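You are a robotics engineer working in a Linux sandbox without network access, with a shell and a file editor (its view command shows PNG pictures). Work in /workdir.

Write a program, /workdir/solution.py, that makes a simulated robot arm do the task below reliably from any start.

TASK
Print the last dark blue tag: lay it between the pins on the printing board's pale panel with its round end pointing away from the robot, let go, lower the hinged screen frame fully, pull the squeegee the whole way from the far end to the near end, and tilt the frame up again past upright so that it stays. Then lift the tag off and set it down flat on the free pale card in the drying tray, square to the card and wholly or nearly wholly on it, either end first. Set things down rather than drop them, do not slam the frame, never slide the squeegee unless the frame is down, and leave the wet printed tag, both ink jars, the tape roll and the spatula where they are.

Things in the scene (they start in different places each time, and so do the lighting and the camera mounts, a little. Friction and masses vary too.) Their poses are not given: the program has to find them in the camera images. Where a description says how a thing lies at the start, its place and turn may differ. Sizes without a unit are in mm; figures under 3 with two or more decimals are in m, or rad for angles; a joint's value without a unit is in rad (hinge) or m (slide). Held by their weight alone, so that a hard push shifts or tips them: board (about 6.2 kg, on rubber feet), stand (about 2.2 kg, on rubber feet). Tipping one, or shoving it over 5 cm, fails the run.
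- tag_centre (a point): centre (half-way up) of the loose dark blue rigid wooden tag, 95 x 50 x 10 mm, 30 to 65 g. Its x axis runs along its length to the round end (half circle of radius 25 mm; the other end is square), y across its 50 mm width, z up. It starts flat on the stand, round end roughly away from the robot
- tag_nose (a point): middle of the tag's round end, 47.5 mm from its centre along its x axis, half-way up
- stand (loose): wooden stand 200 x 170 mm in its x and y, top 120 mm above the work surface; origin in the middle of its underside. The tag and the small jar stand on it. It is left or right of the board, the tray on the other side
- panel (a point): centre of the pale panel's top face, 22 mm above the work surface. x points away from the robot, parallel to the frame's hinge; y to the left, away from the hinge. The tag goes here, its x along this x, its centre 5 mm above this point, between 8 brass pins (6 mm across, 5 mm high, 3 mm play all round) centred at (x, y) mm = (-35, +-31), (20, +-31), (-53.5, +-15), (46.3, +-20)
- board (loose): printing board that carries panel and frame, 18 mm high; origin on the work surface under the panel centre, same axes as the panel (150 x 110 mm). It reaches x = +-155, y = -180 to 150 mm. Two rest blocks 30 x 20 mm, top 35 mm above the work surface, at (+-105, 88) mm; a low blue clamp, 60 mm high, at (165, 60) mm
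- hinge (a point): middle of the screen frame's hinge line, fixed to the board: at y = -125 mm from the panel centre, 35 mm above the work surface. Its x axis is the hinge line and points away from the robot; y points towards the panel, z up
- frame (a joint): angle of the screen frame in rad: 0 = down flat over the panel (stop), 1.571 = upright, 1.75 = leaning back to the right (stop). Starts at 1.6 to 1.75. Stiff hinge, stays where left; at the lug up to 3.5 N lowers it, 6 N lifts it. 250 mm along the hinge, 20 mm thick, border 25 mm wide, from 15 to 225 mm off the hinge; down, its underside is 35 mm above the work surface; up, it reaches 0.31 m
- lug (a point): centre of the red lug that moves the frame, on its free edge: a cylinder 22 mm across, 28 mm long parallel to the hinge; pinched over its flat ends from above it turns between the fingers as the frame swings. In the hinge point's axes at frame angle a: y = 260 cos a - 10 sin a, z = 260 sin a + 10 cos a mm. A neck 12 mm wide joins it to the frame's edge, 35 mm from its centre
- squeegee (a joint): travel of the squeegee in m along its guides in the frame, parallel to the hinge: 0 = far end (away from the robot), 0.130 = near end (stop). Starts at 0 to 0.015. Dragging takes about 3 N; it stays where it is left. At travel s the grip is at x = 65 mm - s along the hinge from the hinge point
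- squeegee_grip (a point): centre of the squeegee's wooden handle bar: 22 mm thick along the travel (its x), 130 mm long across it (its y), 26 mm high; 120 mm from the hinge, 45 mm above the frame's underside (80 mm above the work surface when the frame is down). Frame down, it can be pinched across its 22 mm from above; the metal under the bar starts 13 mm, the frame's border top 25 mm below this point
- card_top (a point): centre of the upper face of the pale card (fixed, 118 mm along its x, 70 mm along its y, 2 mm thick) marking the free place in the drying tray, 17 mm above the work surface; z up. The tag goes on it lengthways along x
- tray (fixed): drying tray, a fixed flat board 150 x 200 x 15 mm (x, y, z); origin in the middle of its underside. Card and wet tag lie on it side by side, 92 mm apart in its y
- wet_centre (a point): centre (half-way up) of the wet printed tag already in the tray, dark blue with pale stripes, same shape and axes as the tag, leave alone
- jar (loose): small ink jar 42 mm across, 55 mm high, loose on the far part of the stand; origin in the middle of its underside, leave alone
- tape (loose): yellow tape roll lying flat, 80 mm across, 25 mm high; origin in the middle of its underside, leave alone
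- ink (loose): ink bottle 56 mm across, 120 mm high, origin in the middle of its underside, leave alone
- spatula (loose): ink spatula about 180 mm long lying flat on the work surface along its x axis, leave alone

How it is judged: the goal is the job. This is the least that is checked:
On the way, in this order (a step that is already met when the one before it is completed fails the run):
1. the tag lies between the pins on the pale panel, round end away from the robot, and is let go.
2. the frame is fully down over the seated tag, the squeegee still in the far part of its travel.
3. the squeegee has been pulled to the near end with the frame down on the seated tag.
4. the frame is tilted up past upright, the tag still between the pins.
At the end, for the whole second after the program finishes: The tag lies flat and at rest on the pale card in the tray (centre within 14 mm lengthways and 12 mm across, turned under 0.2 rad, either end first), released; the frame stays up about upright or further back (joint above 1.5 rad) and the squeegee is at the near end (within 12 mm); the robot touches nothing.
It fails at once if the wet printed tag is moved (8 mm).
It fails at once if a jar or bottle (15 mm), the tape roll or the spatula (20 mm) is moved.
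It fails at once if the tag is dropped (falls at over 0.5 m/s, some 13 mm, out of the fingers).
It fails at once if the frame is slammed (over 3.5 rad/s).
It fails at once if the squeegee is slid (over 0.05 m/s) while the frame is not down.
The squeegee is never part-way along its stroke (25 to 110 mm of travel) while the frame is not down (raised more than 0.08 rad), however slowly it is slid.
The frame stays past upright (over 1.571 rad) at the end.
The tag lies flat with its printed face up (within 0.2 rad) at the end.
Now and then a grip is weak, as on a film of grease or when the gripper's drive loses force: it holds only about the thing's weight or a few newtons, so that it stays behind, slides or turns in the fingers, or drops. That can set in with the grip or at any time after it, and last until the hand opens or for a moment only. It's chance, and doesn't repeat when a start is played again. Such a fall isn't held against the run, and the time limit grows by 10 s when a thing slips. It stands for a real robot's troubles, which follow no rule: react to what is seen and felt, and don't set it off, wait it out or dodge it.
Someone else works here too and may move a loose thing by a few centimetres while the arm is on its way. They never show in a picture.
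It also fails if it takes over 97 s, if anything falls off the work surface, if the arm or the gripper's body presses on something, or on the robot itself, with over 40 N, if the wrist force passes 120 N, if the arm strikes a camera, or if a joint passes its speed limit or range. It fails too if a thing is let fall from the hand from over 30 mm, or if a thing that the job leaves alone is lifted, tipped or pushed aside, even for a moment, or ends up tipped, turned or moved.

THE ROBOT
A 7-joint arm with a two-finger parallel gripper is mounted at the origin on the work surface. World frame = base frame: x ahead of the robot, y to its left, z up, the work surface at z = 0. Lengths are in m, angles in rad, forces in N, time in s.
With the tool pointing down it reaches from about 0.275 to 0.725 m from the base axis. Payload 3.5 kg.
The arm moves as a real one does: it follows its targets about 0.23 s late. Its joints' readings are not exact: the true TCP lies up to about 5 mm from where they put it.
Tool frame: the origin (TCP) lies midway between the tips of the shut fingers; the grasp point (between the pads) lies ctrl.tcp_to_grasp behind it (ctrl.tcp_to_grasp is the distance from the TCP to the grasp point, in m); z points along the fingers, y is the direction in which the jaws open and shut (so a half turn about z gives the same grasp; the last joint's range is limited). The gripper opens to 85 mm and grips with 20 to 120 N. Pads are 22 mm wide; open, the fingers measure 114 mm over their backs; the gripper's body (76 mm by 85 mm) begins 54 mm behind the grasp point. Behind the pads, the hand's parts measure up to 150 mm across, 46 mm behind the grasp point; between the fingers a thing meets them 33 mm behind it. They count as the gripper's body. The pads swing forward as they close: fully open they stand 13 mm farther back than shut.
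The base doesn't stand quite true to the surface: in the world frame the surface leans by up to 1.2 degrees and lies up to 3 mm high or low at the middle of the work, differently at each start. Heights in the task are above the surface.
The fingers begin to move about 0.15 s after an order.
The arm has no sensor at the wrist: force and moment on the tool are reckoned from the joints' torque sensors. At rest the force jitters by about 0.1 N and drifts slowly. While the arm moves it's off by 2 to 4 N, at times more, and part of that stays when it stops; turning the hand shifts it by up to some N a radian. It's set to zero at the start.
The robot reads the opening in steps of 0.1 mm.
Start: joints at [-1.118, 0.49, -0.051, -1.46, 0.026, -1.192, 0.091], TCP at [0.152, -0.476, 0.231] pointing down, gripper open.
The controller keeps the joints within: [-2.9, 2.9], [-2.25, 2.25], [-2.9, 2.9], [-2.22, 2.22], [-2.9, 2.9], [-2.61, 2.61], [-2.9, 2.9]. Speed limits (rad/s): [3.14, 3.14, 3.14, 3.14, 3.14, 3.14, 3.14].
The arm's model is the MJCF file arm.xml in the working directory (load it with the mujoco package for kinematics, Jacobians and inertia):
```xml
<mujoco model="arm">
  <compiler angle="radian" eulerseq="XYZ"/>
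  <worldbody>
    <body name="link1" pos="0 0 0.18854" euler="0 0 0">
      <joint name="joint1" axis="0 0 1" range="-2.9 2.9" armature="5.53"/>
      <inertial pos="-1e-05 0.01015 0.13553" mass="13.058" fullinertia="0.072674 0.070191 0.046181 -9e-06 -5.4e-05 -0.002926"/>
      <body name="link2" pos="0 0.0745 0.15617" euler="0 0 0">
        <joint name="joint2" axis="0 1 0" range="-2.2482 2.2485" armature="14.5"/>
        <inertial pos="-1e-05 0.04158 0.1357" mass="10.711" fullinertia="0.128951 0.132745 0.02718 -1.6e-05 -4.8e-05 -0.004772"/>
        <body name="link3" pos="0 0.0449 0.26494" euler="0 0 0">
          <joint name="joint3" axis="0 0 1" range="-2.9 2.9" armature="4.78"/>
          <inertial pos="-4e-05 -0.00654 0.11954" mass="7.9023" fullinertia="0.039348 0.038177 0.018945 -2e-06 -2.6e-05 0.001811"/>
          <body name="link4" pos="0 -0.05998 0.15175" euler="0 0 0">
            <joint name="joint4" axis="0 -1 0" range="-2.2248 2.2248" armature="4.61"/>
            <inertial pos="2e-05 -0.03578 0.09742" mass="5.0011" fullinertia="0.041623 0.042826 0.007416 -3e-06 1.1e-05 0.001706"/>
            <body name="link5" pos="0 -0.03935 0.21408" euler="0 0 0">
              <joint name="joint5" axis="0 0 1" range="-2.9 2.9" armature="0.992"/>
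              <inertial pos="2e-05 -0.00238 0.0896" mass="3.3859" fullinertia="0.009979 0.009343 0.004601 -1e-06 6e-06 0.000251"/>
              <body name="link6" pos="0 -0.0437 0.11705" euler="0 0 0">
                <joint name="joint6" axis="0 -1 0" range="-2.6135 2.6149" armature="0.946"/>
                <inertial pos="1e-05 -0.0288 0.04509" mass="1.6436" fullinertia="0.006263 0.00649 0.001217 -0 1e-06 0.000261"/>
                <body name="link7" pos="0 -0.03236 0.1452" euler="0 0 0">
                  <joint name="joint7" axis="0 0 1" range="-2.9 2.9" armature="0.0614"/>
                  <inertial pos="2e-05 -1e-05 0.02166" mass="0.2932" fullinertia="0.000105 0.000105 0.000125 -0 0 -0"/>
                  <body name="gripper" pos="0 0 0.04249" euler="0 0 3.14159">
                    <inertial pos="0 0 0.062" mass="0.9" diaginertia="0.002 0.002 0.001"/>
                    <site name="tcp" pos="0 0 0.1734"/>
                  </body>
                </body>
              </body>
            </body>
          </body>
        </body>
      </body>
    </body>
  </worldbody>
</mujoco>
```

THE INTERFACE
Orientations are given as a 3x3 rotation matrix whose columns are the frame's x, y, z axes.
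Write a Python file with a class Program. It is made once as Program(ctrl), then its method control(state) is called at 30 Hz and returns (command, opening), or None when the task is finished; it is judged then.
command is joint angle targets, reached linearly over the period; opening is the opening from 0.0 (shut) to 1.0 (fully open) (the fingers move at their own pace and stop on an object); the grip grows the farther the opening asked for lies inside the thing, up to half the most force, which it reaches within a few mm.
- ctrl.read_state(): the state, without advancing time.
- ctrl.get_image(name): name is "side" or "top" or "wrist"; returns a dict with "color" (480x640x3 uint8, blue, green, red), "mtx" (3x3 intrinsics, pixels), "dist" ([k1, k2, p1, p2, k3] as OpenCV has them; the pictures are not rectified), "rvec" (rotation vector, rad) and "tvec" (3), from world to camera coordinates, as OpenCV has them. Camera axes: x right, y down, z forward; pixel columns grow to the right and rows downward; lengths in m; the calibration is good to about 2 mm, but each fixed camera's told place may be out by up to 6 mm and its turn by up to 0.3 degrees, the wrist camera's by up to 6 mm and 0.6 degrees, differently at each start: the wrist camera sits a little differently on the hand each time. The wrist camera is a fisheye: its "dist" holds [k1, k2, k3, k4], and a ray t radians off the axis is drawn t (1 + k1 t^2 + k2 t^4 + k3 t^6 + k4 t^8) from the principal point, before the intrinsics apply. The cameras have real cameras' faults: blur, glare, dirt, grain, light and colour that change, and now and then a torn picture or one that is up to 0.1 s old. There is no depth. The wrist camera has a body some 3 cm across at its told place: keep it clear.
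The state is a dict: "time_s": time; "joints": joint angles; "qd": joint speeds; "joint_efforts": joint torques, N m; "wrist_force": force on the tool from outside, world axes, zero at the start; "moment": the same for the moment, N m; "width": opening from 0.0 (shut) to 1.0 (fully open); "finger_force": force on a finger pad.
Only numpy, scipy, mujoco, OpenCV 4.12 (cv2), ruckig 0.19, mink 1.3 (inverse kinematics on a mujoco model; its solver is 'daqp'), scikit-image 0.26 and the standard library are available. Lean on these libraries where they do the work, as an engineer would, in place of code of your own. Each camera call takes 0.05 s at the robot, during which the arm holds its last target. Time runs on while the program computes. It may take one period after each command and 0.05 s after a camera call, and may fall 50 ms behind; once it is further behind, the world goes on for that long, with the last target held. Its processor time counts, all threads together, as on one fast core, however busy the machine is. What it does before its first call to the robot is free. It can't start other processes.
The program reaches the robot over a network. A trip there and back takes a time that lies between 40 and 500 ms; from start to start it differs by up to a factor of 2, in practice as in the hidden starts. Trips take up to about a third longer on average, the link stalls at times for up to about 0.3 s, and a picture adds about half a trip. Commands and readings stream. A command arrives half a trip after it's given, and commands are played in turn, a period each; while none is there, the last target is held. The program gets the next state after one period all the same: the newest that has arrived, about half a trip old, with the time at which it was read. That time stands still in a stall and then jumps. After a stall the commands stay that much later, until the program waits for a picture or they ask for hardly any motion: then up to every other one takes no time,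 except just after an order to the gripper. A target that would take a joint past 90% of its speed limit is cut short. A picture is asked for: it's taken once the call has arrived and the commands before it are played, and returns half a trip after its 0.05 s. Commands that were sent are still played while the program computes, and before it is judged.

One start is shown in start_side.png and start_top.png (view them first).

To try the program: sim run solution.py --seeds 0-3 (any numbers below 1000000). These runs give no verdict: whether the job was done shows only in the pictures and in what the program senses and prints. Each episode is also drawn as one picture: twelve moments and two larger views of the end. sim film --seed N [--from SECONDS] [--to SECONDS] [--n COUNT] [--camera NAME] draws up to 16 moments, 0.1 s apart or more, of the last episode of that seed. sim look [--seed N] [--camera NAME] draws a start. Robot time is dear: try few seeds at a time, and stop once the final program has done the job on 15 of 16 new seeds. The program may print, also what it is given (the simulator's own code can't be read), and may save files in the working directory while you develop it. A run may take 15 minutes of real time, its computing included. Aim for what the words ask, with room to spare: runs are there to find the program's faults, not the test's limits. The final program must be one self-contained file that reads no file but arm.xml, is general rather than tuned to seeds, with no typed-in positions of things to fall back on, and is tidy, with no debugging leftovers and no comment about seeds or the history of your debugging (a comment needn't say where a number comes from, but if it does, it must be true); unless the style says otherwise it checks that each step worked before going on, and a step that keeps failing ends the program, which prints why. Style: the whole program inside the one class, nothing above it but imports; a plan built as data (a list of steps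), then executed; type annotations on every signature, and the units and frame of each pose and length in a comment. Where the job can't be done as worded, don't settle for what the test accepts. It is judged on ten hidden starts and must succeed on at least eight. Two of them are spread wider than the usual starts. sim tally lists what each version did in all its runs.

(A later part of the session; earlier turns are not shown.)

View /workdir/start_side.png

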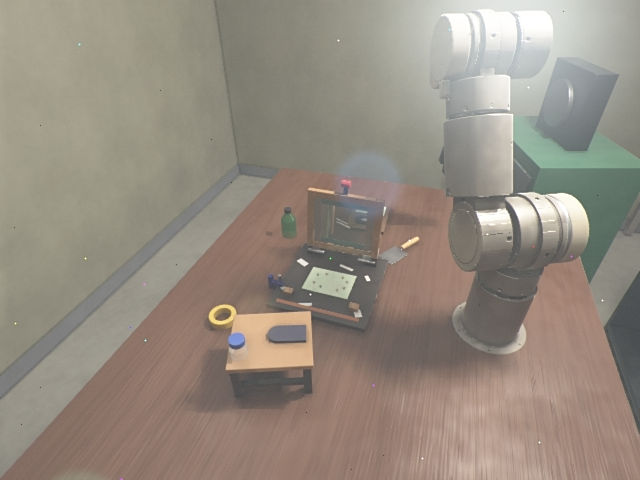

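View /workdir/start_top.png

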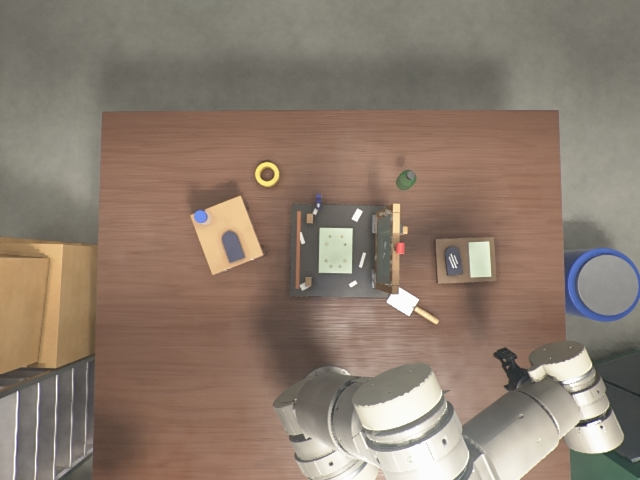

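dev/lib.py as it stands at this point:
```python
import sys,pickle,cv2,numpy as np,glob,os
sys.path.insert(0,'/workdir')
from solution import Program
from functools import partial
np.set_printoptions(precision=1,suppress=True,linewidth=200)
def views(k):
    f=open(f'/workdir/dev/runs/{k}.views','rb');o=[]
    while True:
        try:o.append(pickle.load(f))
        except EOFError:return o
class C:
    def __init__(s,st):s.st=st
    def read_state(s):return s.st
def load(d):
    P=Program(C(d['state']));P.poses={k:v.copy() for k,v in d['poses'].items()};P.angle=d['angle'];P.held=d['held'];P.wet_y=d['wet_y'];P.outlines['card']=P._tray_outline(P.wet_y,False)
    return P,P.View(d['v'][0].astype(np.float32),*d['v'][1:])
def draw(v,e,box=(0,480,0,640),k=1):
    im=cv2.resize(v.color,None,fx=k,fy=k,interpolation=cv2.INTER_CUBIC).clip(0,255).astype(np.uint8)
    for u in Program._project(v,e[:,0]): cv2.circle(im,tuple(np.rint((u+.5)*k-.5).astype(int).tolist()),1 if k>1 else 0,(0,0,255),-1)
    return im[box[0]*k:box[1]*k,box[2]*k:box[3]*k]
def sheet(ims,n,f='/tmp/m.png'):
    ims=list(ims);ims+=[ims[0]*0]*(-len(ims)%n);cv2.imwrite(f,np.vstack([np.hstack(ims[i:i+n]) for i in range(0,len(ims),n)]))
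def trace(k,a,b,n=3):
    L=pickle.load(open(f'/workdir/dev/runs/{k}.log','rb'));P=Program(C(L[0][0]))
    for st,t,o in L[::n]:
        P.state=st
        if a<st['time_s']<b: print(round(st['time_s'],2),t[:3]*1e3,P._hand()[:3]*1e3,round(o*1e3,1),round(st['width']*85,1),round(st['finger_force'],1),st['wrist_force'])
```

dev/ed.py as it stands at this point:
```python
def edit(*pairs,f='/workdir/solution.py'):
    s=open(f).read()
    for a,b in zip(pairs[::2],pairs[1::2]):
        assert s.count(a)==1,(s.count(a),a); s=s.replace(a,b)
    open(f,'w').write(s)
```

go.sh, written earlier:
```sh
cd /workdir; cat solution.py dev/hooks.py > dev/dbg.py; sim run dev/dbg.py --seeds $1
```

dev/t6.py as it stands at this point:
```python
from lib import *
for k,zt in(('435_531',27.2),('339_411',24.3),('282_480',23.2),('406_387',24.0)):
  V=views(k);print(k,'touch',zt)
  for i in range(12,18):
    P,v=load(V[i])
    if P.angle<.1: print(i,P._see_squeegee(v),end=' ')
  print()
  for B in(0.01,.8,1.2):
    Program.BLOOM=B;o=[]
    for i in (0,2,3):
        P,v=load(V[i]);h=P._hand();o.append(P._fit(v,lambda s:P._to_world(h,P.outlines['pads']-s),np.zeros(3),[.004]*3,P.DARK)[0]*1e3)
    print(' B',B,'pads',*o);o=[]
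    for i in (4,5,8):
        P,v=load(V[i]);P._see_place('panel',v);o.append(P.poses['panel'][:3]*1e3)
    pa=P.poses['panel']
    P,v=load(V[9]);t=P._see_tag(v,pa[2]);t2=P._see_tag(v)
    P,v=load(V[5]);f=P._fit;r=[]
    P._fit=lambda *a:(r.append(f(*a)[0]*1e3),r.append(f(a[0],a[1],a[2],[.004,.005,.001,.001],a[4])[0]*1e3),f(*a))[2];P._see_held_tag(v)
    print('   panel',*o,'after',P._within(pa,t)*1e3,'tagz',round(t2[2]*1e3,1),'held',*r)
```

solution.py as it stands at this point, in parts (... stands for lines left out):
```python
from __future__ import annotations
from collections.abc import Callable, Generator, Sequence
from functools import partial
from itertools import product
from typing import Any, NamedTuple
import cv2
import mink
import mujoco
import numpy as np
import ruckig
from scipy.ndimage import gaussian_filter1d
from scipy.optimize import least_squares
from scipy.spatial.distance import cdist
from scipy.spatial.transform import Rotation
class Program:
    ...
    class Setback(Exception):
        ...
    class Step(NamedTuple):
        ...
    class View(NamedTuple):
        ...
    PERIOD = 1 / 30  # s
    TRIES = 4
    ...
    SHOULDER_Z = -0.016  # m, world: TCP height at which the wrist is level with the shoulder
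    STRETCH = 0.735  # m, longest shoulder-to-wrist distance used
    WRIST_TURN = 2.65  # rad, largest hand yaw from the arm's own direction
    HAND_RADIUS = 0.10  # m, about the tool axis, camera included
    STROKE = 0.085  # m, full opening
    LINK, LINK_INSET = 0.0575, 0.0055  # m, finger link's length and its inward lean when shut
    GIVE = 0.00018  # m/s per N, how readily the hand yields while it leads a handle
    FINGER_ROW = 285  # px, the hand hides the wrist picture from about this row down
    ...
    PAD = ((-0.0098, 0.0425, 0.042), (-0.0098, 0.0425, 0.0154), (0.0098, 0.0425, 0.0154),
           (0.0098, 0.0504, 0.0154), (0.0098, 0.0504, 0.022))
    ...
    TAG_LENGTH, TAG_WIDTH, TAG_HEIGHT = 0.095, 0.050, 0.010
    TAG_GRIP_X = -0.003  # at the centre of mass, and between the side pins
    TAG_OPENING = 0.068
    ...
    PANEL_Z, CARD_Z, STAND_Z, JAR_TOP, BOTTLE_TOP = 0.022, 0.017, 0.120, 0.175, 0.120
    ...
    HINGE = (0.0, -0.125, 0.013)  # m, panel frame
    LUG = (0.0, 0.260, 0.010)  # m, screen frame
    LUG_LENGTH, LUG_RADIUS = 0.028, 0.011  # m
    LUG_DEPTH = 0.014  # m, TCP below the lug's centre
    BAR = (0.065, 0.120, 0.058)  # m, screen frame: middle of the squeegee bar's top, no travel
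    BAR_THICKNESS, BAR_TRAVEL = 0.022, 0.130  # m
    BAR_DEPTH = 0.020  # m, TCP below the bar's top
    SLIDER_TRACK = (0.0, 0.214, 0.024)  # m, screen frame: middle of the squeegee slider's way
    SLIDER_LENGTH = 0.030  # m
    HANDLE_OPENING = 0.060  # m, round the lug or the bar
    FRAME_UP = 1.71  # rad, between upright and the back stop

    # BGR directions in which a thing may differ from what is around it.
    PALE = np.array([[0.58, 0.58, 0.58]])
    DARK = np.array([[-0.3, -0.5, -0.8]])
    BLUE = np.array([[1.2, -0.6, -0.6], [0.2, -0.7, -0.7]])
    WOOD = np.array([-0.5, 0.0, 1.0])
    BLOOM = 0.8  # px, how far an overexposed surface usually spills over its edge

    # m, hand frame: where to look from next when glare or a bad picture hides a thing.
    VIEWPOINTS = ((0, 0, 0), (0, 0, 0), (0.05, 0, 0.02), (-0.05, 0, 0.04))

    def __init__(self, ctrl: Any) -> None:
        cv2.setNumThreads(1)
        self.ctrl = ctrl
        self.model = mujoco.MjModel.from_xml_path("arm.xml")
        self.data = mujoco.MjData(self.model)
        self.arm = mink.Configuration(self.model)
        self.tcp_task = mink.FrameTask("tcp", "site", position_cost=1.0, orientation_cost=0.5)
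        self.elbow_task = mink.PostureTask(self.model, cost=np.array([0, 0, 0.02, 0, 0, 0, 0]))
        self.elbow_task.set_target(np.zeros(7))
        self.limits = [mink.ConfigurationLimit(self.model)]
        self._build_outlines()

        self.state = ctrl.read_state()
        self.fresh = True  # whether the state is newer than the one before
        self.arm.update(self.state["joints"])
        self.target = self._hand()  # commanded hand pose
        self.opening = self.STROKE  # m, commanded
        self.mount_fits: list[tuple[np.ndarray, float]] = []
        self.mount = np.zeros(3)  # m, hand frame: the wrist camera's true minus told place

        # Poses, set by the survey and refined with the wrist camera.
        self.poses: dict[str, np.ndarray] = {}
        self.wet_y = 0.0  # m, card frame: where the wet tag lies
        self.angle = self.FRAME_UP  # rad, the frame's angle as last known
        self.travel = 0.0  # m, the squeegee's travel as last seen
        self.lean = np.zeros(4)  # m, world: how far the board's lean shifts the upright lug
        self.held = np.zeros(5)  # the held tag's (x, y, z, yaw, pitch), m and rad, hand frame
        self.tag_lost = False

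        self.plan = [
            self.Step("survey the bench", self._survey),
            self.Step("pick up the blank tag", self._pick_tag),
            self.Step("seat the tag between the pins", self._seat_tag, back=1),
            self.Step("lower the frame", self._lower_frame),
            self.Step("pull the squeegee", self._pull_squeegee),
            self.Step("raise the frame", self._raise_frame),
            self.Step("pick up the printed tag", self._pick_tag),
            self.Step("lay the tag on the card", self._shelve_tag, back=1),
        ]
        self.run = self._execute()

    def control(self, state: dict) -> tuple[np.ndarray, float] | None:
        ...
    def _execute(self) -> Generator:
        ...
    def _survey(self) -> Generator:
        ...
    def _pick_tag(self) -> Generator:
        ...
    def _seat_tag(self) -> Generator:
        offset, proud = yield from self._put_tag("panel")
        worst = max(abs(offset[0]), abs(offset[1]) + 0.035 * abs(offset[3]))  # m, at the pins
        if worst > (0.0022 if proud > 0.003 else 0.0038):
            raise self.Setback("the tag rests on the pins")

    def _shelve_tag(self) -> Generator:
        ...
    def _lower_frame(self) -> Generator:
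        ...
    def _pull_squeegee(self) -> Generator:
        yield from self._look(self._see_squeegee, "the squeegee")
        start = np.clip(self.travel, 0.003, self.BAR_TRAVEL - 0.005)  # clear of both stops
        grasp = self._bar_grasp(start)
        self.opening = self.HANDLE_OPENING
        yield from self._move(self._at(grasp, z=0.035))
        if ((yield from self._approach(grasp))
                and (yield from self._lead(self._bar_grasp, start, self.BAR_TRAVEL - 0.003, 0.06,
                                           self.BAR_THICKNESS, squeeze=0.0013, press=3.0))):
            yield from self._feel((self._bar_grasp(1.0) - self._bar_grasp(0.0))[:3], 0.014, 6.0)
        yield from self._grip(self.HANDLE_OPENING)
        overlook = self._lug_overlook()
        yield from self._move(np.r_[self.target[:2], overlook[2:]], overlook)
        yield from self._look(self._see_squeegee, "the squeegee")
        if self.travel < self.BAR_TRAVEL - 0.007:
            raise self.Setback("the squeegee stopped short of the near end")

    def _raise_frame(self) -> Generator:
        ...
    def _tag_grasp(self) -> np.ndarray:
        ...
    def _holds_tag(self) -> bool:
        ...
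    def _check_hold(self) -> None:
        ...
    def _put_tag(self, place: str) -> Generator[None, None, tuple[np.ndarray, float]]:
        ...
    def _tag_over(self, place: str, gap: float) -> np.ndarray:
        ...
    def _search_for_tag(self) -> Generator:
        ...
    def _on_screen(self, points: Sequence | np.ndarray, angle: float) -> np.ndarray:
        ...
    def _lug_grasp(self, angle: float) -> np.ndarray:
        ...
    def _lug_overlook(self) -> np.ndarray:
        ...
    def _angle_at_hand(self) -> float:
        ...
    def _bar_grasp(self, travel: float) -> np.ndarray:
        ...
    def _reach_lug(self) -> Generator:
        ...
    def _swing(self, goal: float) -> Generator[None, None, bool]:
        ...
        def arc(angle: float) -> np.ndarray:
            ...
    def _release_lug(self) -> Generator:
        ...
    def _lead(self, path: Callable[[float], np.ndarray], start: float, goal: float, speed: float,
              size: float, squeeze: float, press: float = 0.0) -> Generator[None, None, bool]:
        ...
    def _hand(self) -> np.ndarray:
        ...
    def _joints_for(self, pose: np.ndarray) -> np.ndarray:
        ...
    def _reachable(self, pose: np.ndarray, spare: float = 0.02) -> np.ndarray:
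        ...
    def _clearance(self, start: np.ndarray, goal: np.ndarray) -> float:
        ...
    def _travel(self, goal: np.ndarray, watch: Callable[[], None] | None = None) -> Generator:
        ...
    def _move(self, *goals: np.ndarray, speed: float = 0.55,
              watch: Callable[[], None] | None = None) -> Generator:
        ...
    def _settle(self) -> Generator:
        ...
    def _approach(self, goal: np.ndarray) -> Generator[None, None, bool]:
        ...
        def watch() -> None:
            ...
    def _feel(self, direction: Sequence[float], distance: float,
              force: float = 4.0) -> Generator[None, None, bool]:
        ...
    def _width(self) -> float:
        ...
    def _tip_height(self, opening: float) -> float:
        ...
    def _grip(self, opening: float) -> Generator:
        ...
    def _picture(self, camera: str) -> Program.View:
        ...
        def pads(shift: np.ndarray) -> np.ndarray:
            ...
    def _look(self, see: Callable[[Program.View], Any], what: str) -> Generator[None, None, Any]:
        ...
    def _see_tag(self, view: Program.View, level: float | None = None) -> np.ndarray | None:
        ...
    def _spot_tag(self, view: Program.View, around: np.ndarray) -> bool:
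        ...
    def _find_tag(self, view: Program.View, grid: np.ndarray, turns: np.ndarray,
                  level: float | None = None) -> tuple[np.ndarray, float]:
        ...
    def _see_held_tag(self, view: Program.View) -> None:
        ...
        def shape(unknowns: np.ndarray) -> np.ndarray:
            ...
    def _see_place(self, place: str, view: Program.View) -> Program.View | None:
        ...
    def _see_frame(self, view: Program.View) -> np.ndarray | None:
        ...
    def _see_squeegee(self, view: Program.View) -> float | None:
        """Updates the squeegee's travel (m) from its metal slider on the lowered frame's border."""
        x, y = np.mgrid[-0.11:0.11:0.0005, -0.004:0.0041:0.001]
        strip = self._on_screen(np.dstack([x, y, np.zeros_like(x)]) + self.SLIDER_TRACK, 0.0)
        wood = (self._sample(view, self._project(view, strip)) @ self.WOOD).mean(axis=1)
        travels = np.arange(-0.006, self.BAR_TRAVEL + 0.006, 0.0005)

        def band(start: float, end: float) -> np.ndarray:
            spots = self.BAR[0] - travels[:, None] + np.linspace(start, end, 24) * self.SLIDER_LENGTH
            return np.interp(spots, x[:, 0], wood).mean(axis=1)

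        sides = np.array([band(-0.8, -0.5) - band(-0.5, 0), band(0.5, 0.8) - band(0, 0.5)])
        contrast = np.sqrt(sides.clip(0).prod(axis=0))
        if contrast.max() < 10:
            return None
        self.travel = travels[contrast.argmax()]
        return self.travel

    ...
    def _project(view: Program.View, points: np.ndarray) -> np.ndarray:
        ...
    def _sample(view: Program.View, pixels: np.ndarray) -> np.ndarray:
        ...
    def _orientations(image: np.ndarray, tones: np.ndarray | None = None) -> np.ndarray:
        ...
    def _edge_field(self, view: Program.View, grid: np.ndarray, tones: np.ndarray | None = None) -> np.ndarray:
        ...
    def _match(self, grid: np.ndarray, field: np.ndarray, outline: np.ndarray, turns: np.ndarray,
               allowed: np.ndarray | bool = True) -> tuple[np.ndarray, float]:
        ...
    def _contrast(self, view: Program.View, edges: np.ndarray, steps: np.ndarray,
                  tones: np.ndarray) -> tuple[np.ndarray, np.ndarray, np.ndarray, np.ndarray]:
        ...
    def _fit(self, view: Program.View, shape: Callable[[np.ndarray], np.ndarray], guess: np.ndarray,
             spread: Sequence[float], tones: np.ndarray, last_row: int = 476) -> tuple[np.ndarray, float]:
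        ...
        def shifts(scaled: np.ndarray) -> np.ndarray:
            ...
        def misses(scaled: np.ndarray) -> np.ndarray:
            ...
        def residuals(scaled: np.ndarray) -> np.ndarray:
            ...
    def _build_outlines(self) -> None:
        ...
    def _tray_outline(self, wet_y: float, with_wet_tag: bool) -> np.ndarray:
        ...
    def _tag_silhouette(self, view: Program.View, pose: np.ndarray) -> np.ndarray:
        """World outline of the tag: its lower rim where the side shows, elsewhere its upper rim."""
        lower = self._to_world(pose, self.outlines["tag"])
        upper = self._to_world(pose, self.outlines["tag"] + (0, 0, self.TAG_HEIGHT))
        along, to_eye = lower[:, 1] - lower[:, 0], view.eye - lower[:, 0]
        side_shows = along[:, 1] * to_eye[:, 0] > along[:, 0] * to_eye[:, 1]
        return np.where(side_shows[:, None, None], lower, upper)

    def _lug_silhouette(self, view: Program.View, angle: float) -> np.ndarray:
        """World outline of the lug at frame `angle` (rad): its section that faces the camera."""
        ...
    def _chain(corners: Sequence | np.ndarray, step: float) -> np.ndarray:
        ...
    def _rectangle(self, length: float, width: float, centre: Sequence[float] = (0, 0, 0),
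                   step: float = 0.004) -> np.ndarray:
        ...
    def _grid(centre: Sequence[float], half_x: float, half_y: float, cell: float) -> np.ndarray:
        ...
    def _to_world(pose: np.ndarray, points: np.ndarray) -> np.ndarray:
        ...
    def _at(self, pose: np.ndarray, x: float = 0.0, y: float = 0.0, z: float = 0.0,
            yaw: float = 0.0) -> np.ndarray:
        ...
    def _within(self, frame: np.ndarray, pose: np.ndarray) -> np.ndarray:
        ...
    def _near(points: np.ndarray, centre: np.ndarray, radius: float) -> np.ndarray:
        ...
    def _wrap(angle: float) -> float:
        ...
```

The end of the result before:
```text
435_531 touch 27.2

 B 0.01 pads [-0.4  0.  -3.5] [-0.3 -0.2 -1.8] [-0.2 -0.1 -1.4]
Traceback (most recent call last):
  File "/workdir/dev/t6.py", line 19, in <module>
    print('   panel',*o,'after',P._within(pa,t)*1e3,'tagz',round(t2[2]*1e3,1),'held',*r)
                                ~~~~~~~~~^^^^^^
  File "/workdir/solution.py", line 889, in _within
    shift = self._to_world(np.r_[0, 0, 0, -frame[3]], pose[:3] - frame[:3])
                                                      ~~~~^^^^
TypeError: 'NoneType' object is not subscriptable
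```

```bash
cd /workdir; sed -i 's/(0.01,.8,1.2)/(.5,.8,1.2)/' dev/t6.py; python dev/t6.py
```

```text
435_531 touch 27.2

 B 0.5 pads [-0.1  0.1 -2.1] [ 0.  -0.1 -0.9] [-0.  -0.  -0.4]
   panel [493.   25.   28.9] [493.7  24.9  29.4] [493.1  24.9  30.8] after [ 3.6  0.1 -0.6 -3.2] tagz 26.6 held [  3.1 -44.7   1.6  -0.4] [ 2.7 -4.3 -0.1 -0.9]
 B 0.8 pads [0.1 0.1 0.1] [ 0.1 -0.1 -0.7] [ 0.  -0.  -0.3]
   panel [493.1  24.9  27.9] [493.5  24.8  28.9] [493.   24.9  30.3] after [ 3.7  0.1 -0.2 -2.1] tagz 27.8 held [  3.3 -43.1   1.9  -0.4] [ 2.9 -4.2  0.1 -0.9]
 B 1.2 pads [0.3 0.1 0.4] [ 0.2 -0.  -0.5] [ 0.  -0.  -0.2]
   panel [493.3  24.8  26.9] [493.3  24.8  28.5] [493.   24.9  30.2] after [ 3.6  0.1 -0.1 -2.1] tagz 28.9 held [  3.4 -42.2   2.   -0.4] [ 3.  -4.2  0.3 -1. ]
339_411 touch 24.3
12 0.007000000000000011 13 0.1140000000000001 14 0.1140000000000001 
 B 0.5 pads [ 0.  -0.1 -0. ] [0.2 0.1 0.1] [ 0.5 -0.1 -0.1]
   panel [523.3  43.2  24.5] [523.8  43.3  25.3] [523.1  43.1  26. ] after [ 3.3  0.4 -0.2  2.6] tagz 24.7 held [  4.  -23.6   2.2  -0. ] [ 3.8 -2.1  1.4 -0.2]
 B 0.8 pads [-0.  -0.1 -0. ] [0.3 0.1 0.4] [ 0.6 -0.1  0.3]
   panel [523.4  43.1  24. ] [523.7  43.3  24.9] [523.1  43.1  25.9] after [ 3.2  0.5 -0.1  1.9] tagz 25.0 held [  4.1 -20.3   2.3  -0. ] [ 3.9 -1.8  1.6 -0.2]
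 B 1.2 pads [ 0.  -0.1 -0. ] [0.3 0.1 0.6] [ 0.7 -0.1  0.4]
   panel [523.4  43.   23.7] [523.5  43.2  24.5] [523.1  43.1  25.9] after [ 3.2  0.5 -0.1  2.1] tagz 25.0 held [  4.1 -19.2   2.3  -0. ] [ 4.  -1.4  1.8 -0.2]
282_480 touch 23.2
12 0.013000000000000017 13 0.13400000000000012 14 0.13400000000000012 
 B 0.5 pads [0.1 0.1 0.3] [ 0.6 -0.   0.6] [ 0.5 -0.1  0.4]
   panel [552.8 -66.1  23.5] [552.9 -64.8  23.8] [552.7 -65.9  23.3] after [ 1.5 -0.1 -0.1 -4.2] tagz 22.9 held [  3.1 -20.    1.9  -0.2] [ 2.9 -2.1  1.2 -0.4]
 B 0.8 pads [0.1 0.1 0.3] [ 0.5 -0.   0.5] [ 0.6 -0.1  0.4]
   panel [552.9 -66.1  23.2] [552.7 -64.9  23.4] [552.6 -66.   22.6] after [ 1.5 -0.1  0.1 -5.1] tagz 23.3 held [  3.3 -16.8   2.   -0.2] [ 3.1 -1.8  1.3 -0.4]
 B 1.2 pads [0.1 0.1 0.3] [ 0.5 -0.   0.4] [ 0.6 -0.1  0.4]
   panel [552.9 -66.1  23.2] [552.4 -65.   22.8] [552.6 -66.   22.5] after [ 1.5 -0.1  0.1 -5.8] tagz 23.8 held [  3.4 -18.1   2.2  -0.1] [ 3.3 -1.7  1.5 -0.3]
406_387 touch 24.0
12 0.010500000000000015 13 0.010000000000000014 14 0.010500000000000015 15 0.04650000000000005 16 0.04650000000000005 17 0.13300000000000012 
 B 0.5 pads [0.1 0.1 0.3] [0.4 0.1 0.1] [ 0.4 -0.2  0.2]
   panel [583.2 102.   24.3] [582.8 102.2  25.4] [583.  101.9  24. ] after [ 1.   0.1 -0.2  8.4] tagz 23.3 held [  4.4 -14.4   1.9   0.3] [ 4.2 -1.2  1.2  0.2]
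 B 0.8 pads [0.1 0.1 0.5] [0.4 0.1 0.2] [ 0.5 -0.2  0.4]
   panel [583.2 101.9  23.9] [582.7 102.1  25. ] [583.  101.8  23.3] after [1.  0.1 0.1 8.6] tagz 23.6 held [  4.4 -14.6   2.    0.4] [ 4.3 -0.9  1.4  0.2]
 B 1.2 pads [0.1 0.1 0.5] [0.4 0.1 0.2] [ 0.6 -0.2  0.6]
   panel [583.2 101.9  23.6] [582.5 102.   24.5] [583.  101.8  23.1] after [1.  0.1 0.1 9. ] tagz 23.7 held [  4.5 -10.2   2.    0.4] [ 4.4 -0.7  1.5  0.2]
```

```bash
cd /workdir; cat > dev/t7.py <<'E'
from lib import *
from scipy.ndimage import gaussian_filter1d
ims=[]
for k,zt,I in(('435_531',27.2,(4,5,6,7,9,10,11)),('339_411',24.3,(4,5,6,7,9,16,17)),('282_480',23.2,(4,5,6,7,9,16,17))):
  V=views(k);print(k);pa=V[10]['poses']['panel'].copy();pa[2]=zt*1e-3
  for i in I:
    P,v=load(V[i]);o=[]
    dz=(P._hand()[2]+.002-pa[2]) if i==5 else 0
    for x,y,z in((75,0,0),(-75,-25,0),(47.5,0,dz*1e3),(-47.5,-5,10+dz*1e3)):
        s=np.arange(-7,7,.05);g=np.array([[(x+a,y+b,z) for b in np.linspace(-3,3,9)] for a in s])*1e-3
        p=P._sample(v,P._project(v,P._to_world(pa,g)))[...,1:].mean((1,2));o.append(s[abs(gaussian_filter1d(p,8,order=1,mode='nearest')).argmax()])
    print(i,'hand',P._within(pa,P._hand())[:3]*1e3,'far,near,nose,tail',np.array(o))
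    if i>=6:
        g=P._grid((0,0,0.005),.085,.045,.00025);ims.append(P._sample(v,P._project(v,P._to_world(pa,g[::-1,::-1]))).astype(np.uint8))
sheet(ims,5)
P,v=load(views('339_411')[13]);x, y = np.mgrid[-0.11:0.11:0.0002, -0.03:0.02:0.0002]
cv2.imwrite('/tmp/f.png',P._sample(v,P._project(v,P._on_screen(np.dstack([x, y, np.zeros_like(x)]) + P.SLIDER_TRACK, 0.0))).transpose(1,0,2))
E
python dev/t7.py
```

View /tmp/m.png

View /tmp/f.png

```text
435_531
4 hand [-94.7  -1.   80.3] far,near,nose,tail [ 0.9  1.6 -7.  -7. ]
5 hand [-3.   0.2 17.2] far,near,nose,tail [ 0.8 -2.3 -0.8 -1. ]
6 hand [-2.3  0.1 -2.5] far,near,nose,tail [0.6 2.1 4.2 3.3]
7 hand [-2.5  0.1 -3.1] far,near,nose,tail [0.7 2.8 4.1 3.4]
9 hand [-49.1  -0.2  92.8] far,near,nose,tail [ 0.7 -1.8  3.1  4. ]
10 hand [-53.8   0.2  75.5] far,near,nose,tail [ 0.9 -1.7  3.3  4. ]
11 hand [-0.1  0.1 21.1] far,near,nose,tail [ 0.7 -2.5  1.7  3.6]
339_411
4 hand [-110.7   10.1   83.1] far,near,nose,tail [ 0.6 -0.2  1.9 -6.3]
5 hand [-2.5  0.4 14.7] far,near,nose,tail [ 0.8  4.6  0.9 -3.7]
6 hand [-3.1  0.5 -2.5] far,near,nose,tail [0.8 5.9 0.5 2.5]
7 hand [-3.5  0.5 -3.2] far,near,nose,tail [0.9 6.  0.7 2.9]
9 hand [-49.2   0.3  91.4] far,near,nose,tail [ 0.7 -1.4  3.4  3.2]
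16 hand [-54.3   0.8  75. ] far,near,nose,tail [ 0.5 -1.2  3.6  3.3]
17 hand [-0.3  0.4 21.3] far,near,nose,tail [ 0.7 -2.4  1.   2.9]
282_480
4 hand [-110.3    9.9   84.5] far,near,nose,tail [ 0.5 -0.2  6.3 -2.7]
5 hand [-2.8  0.  16.1] far,near,nose,tail [ 0.2 -0.4 -0.2  0.9]
6 hand [-2.3  1.1 -2.3] far,near,nose,tail [0.2 5.8 0.7 1.9]
7 hand [-2.7  1.3 -2.7] far,near,nose,tail [0.2 5.9 0.7 2. ]
9 hand [-49.6   1.2  91.2] far,near,nose,tail [ 0.2 -0.8  1.3  1.8]
16 hand [-56.    0.4  75.3] far,near,nose,tail [ 0.1 -0.7  1.8  2. ]
17 hand [-1.9  0.1 19.9] far,near,nose,tail [0.  0.  0.7 2.2]
[ WARN:0@2.548] global loadsave.cpp:1063 imwrite_ Unsupported depth image for selected encoder is fallbacked to CV_8U.
```

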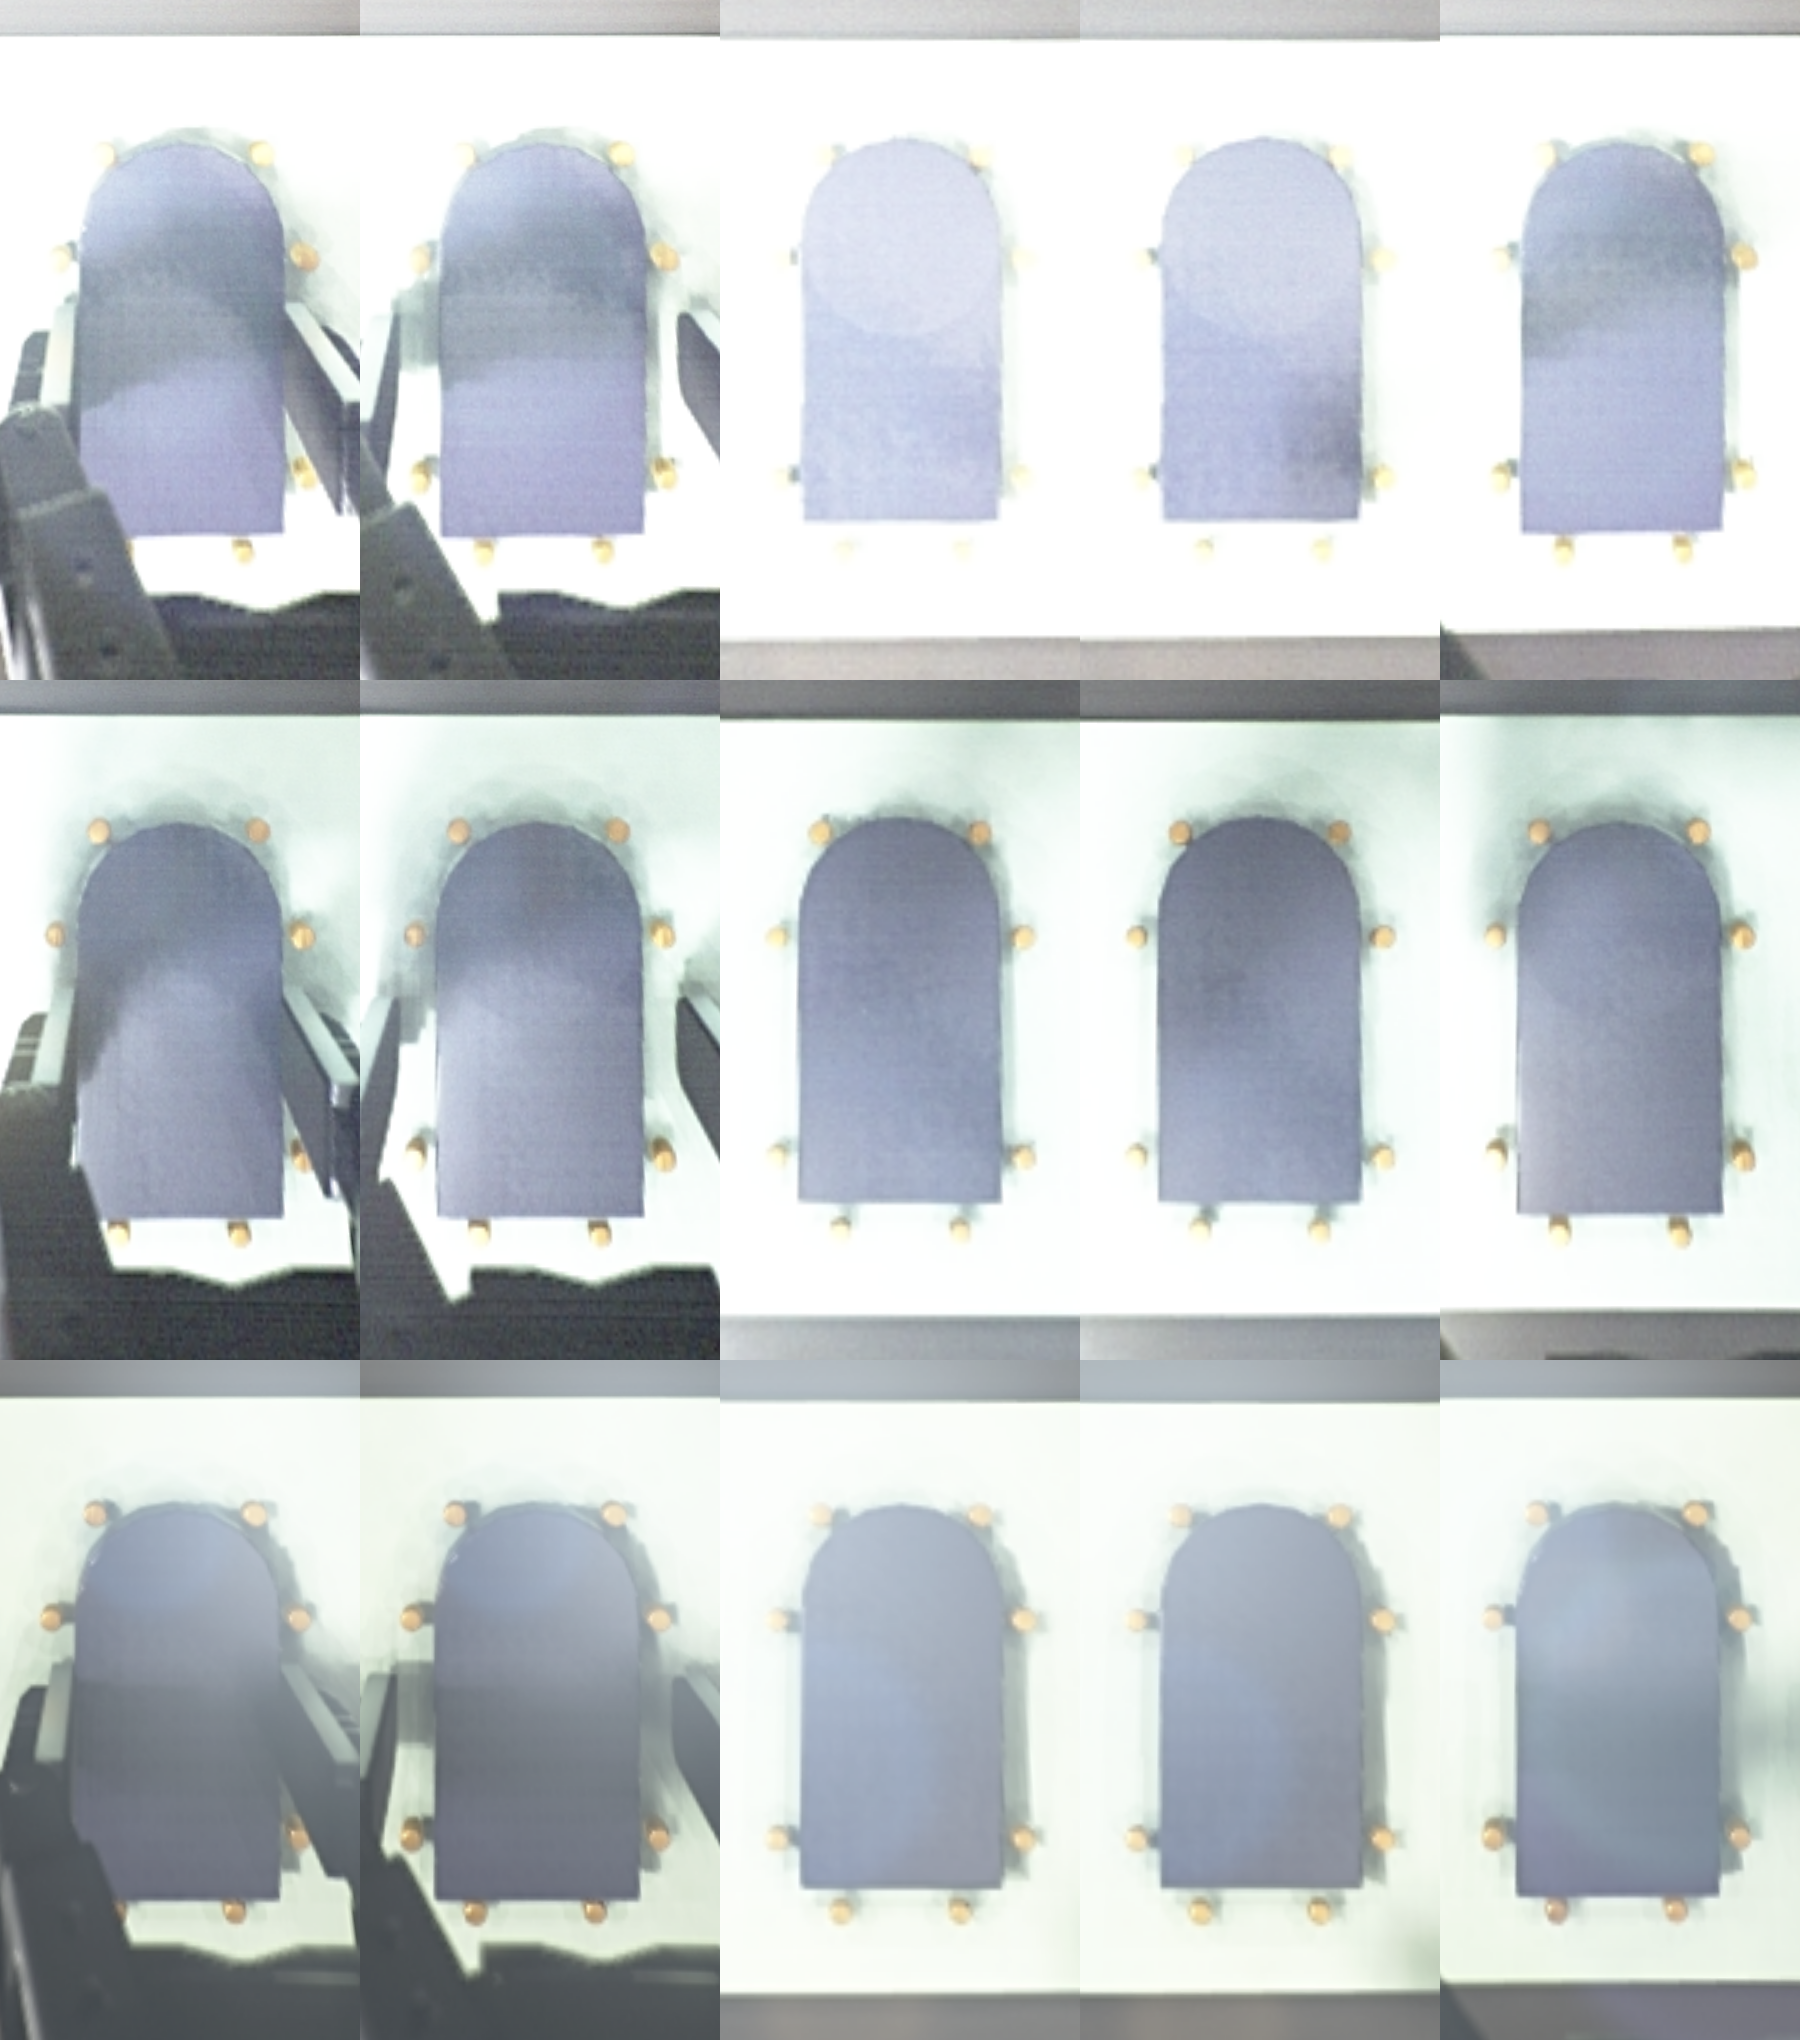

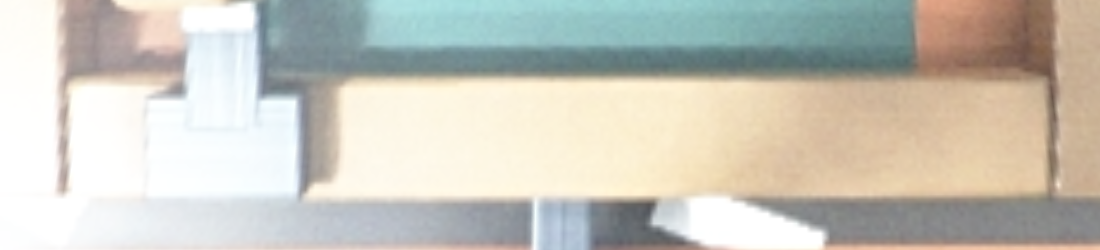

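```bash
cd /workdir/dev; python - <<'E'
from ed import edit
s=open('../solution.py').read()
def between(a,b): return s[s.index(a):s.index(b)]
edit(between('        """World outline of the tag:','        return np.where(side_shows'),
'''        """World outline of the tag: its lower rim where the side shows, elsewhere its upper rim.

        Seen at a grazing angle the side mirrors what the tag lies on, and does not show.
        """
        lower = self._to_world(pose, self.outlines["tag"])
        upper = self._to_world(pose, self.outlines["tag"] + (0, 0, self.TAG_HEIGHT))
        outward, to_eye = np.cross(lower[:, 1] - lower[:, 0], (0, 0, 1)), view.eye - lower[:, 0]
        side_shows = (outward * to_eye).sum(axis=1) > 0.45 * to_eye[:, 2] * np.linalg.norm(outward, axis=1)
''','WOOD = np.array([-0.5,','WOOD = np.array([-1.0,','BLOOM = 0.8','BLOOM = 1.1','(0.0, 0.214, 0.024)','(0.0, 0.217, 0.026)',
'''        if ((yield from self._approach(grasp))
                and (yield from self._lead(self._bar_grasp, start, self.BAR_TRAVEL - 0.003, 0.06,
                                           self.BAR_THICKNESS, squeeze=0.0013, press=3.0))):
            yield from self._feel((self._bar_grasp(1.0) - self._bar_grasp(0.0))[:3], 0.014, 6.0)
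''','''        nearwards = (self._bar_grasp(1.0) - self._bar_grasp(0.0))[:3]
        felt_end = ((yield from self._approach(grasp))
                    and (yield from self._lead(self._bar_grasp, start, self.BAR_TRAVEL - 0.003, 0.06,
                                               self.BAR_THICKNESS, squeeze=0.0013, press=3.0))
                    and (yield from self._feel(nearwards, 0.014, 6.0))
                    and abs(self._width() - self.BAR_THICKNESS) < 0.001
                    and abs((self.target - self._bar_grasp(self.BAR_TRAVEL))[:3] @ nearwards) < 0.005)
''',
'''        yield from self._look(self._see_squeegee, "the squeegee")
        if self.travel < self.BAR_TRAVEL - 0.007:
''','''        if not felt_end and (yield from self._look(self._see_squeegee, "the squeegee")) < self.BAR_TRAVEL - 0.005:
''',
'''        yield from self._look(self._see_squeegee, "the squeegee")
        start = np.clip(self.travel,''','''        travel = yield from self._look(self._see_squeegee, "the squeegee")
        start = np.clip(travel,''',
'''        self.travel = 0.0  # m, the squeegee's travel as last seen
''','',
'''        if contrast.max() < 10:
            return None
        self.travel = travels[contrast.argmax()]
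        return self.travel
''','''        return travels[contrast.argmax()] if contrast.max() > 10 else None
''',"Updates the squeegee's travel (m) from","The squeegee's travel (m), from",
"(0.0022 if proud > 0.003 else 0.0038)","(0.0022 if proud > 0.0028 else 0.0045)")
E
cd ..; sed -i 's/(.5,.8,1.2)/(1.1,)/' dev/t6.py; python dev/t6.py; rm dev/diag; mkdir -p dev/old; mv dev/runs/* dev/old; sh dev/go.sh 0,4,8,9,11
```

```text
435_531 touch 27.2

 B 1.1 pads [0.2 0.1 0.3] [ 0.2 -0.  -0.5] [ 0.  -0.  -0.2]
   panel [493.2  24.9  27.2] [493.4  24.8  28.6] [493.   24.9  30.2] after [ 3.6  0.1 -0.1 -1.1] tagz 28.7 held [ 5.  -1.3  2.  -0.1] [ 5.  -0.1  2.  -0.1]
339_411 touch 24.3
12 0.007500000000000012 13 0.1275000000000001 14 0.1275000000000001 
 B 1.1 pads [-0.  -0.1 -0. ] [0.3 0.1 0.5] [ 0.7 -0.1  0.4]
   panel [523.5  43.   23.6] [523.6  43.2  24.6] [523.1  43.1  25.9] after [ 3.2  0.5 -0.1  2.1] tagz 25.0 held [ 5.4 24.5  2.2  0. ] [5.8 4.  3.  0.2]
282_480 touch 23.2
12 0.013500000000000017 13 0.13300000000000012 14 0.13300000000000012 
 B 1.1 pads [0.1 0.1 0.3] [ 0.5 -0.   0.5] [ 0.6 -0.1  0.4]
   panel [552.9 -66.1  23.2] [552.5 -64.9  23. ] [552.6 -66.   22.5] after [ 1.6 -0.1  0.1 -5.7] tagz 23.7 held [  3.8 -10.    2.2  -0. ] [ 3.7 -1.3  1.9 -0.1]
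406_387 touch 24.0
12 0.008500000000000013 13 0.008500000000000013 14 0.008500000000000013 15 0.04550000000000005 16 0.04550000000000005 17 0.13250000000000012 
 B 1.1 pads [0.1 0.1 0.5] [0.4 0.1 0.2] [ 0.6 -0.2  0.6]
   panel [583.2 101.9  23.7] [582.5 102.   24.6] [583.  101.8  23.2] after [1.  0.1 0.1 8.6] tagz 23.8 held [ 5.7 32.   1.7  0.7] [5.3 1.1 2.3 0.8]
seed 0: ran (48.36 s, 1.39 s of it while the program computed)
  peaks (forces smoothed over 0.04 s; joint_speed as a share of its limit): {'wrist_N': 39.54, 'joint_speed': 0.62}
  printed:
    /workdir/dev/runs/435_531
    35.2 s: could not pull the squeegee: the wrist camera does not see the squeegee. Trying again.
    39.1 s: could not pull the squeegee: the wrist camera does not see the squeegee. Trying again.
    43.0 s: could not pull the squeegee: the wrist camera does not see the squeegee. Trying again.
    Stopping: could not pull the squeegee in 4 tries: the wrist camera does not see the squeegee.
    18.2 put ('panel',) [1.3 0.  0.  0.5] -2.2
seed 4: ran (67.81 s, 2.12 s of it while the program computed)
  peaks (forces smoothed over 0.04 s; joint_speed as a share of its limit): {'wrist_N': 27.57, 'joint_speed': 0.57}
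  printed:
    /workdir/dev/runs/354_570
    The tag is printed and lies on the card.
    18.6 put ('panel',) [0.7 0.1 0.  4. ] -0.6
    66.3 put ('card',) [ 0.4 -0.4  0.   4.5] 1.8
seed 8: ran (65.9 s, 2.33 s of it while the program computed)
  peaks (forces smoothed over 0.04 s; joint_speed as a share of its limit): {'wrist_N': 29.45, 'joint_speed': 0.47}; upsets: ['board was moved 16 mm at 11.0 s']
  printed:
    /workdir/dev/runs/479_477
    The tag is printed and lies on the card.
    18.1 put ('panel',) [ 1.4 -0.3  0.  -6.8] -1.2
    64.3 put ('card',) [1.5 0.2 0.  0.2] 0.9
seed 9: ran (67.65 s, 2.89 s of it while the program computed)
  peaks (forces smoothed over 0.04 s; joint_speed as a share of its limit): {'wrist_N': 29.93, 'joint_speed': 0.46}; upsets: ['board was moved 22 mm at 11.6 s']
  printed:
    /workdir/dev/runs/361_594
    The tag is printed and lies on the card.
    18.6 put ('panel',) [ 1.4 -1.3  0.  -6.1] -2.0
    66.0 put ('card',) [ 1.3 -0.4  0.  -7.9] -1.9
seed 11: ran (65.67 s, 2.64 s of it while the program computed)
  peaks (forces smoothed over 0.04 s; joint_speed as a share of its limit): {'wrist_N': 28.32, 'joint_speed': 0.65}
  printed:
    /workdir/dev/runs/303_384
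    The tag is printed and lies on the card.
    17.7 put ('panel',) [  0.3  -0.2   0.  -13.4] -1.4
    64.2 put ('card',) [-0.1 -0.7  0.  -1.6] 2.9
seed 0 drawn, picture: /workdir/pics/film_14_0.png
seed 4 drawn, picture: /workdir/pics/film_14_4.png
seed 8 drawn, picture: /workdir/pics/film_14_8.png
seed 9 drawn, picture: /workdir/pics/film_14_9.png
seed 11 drawn, picture: /workdir/pics/film_14_11.png
5 run
```

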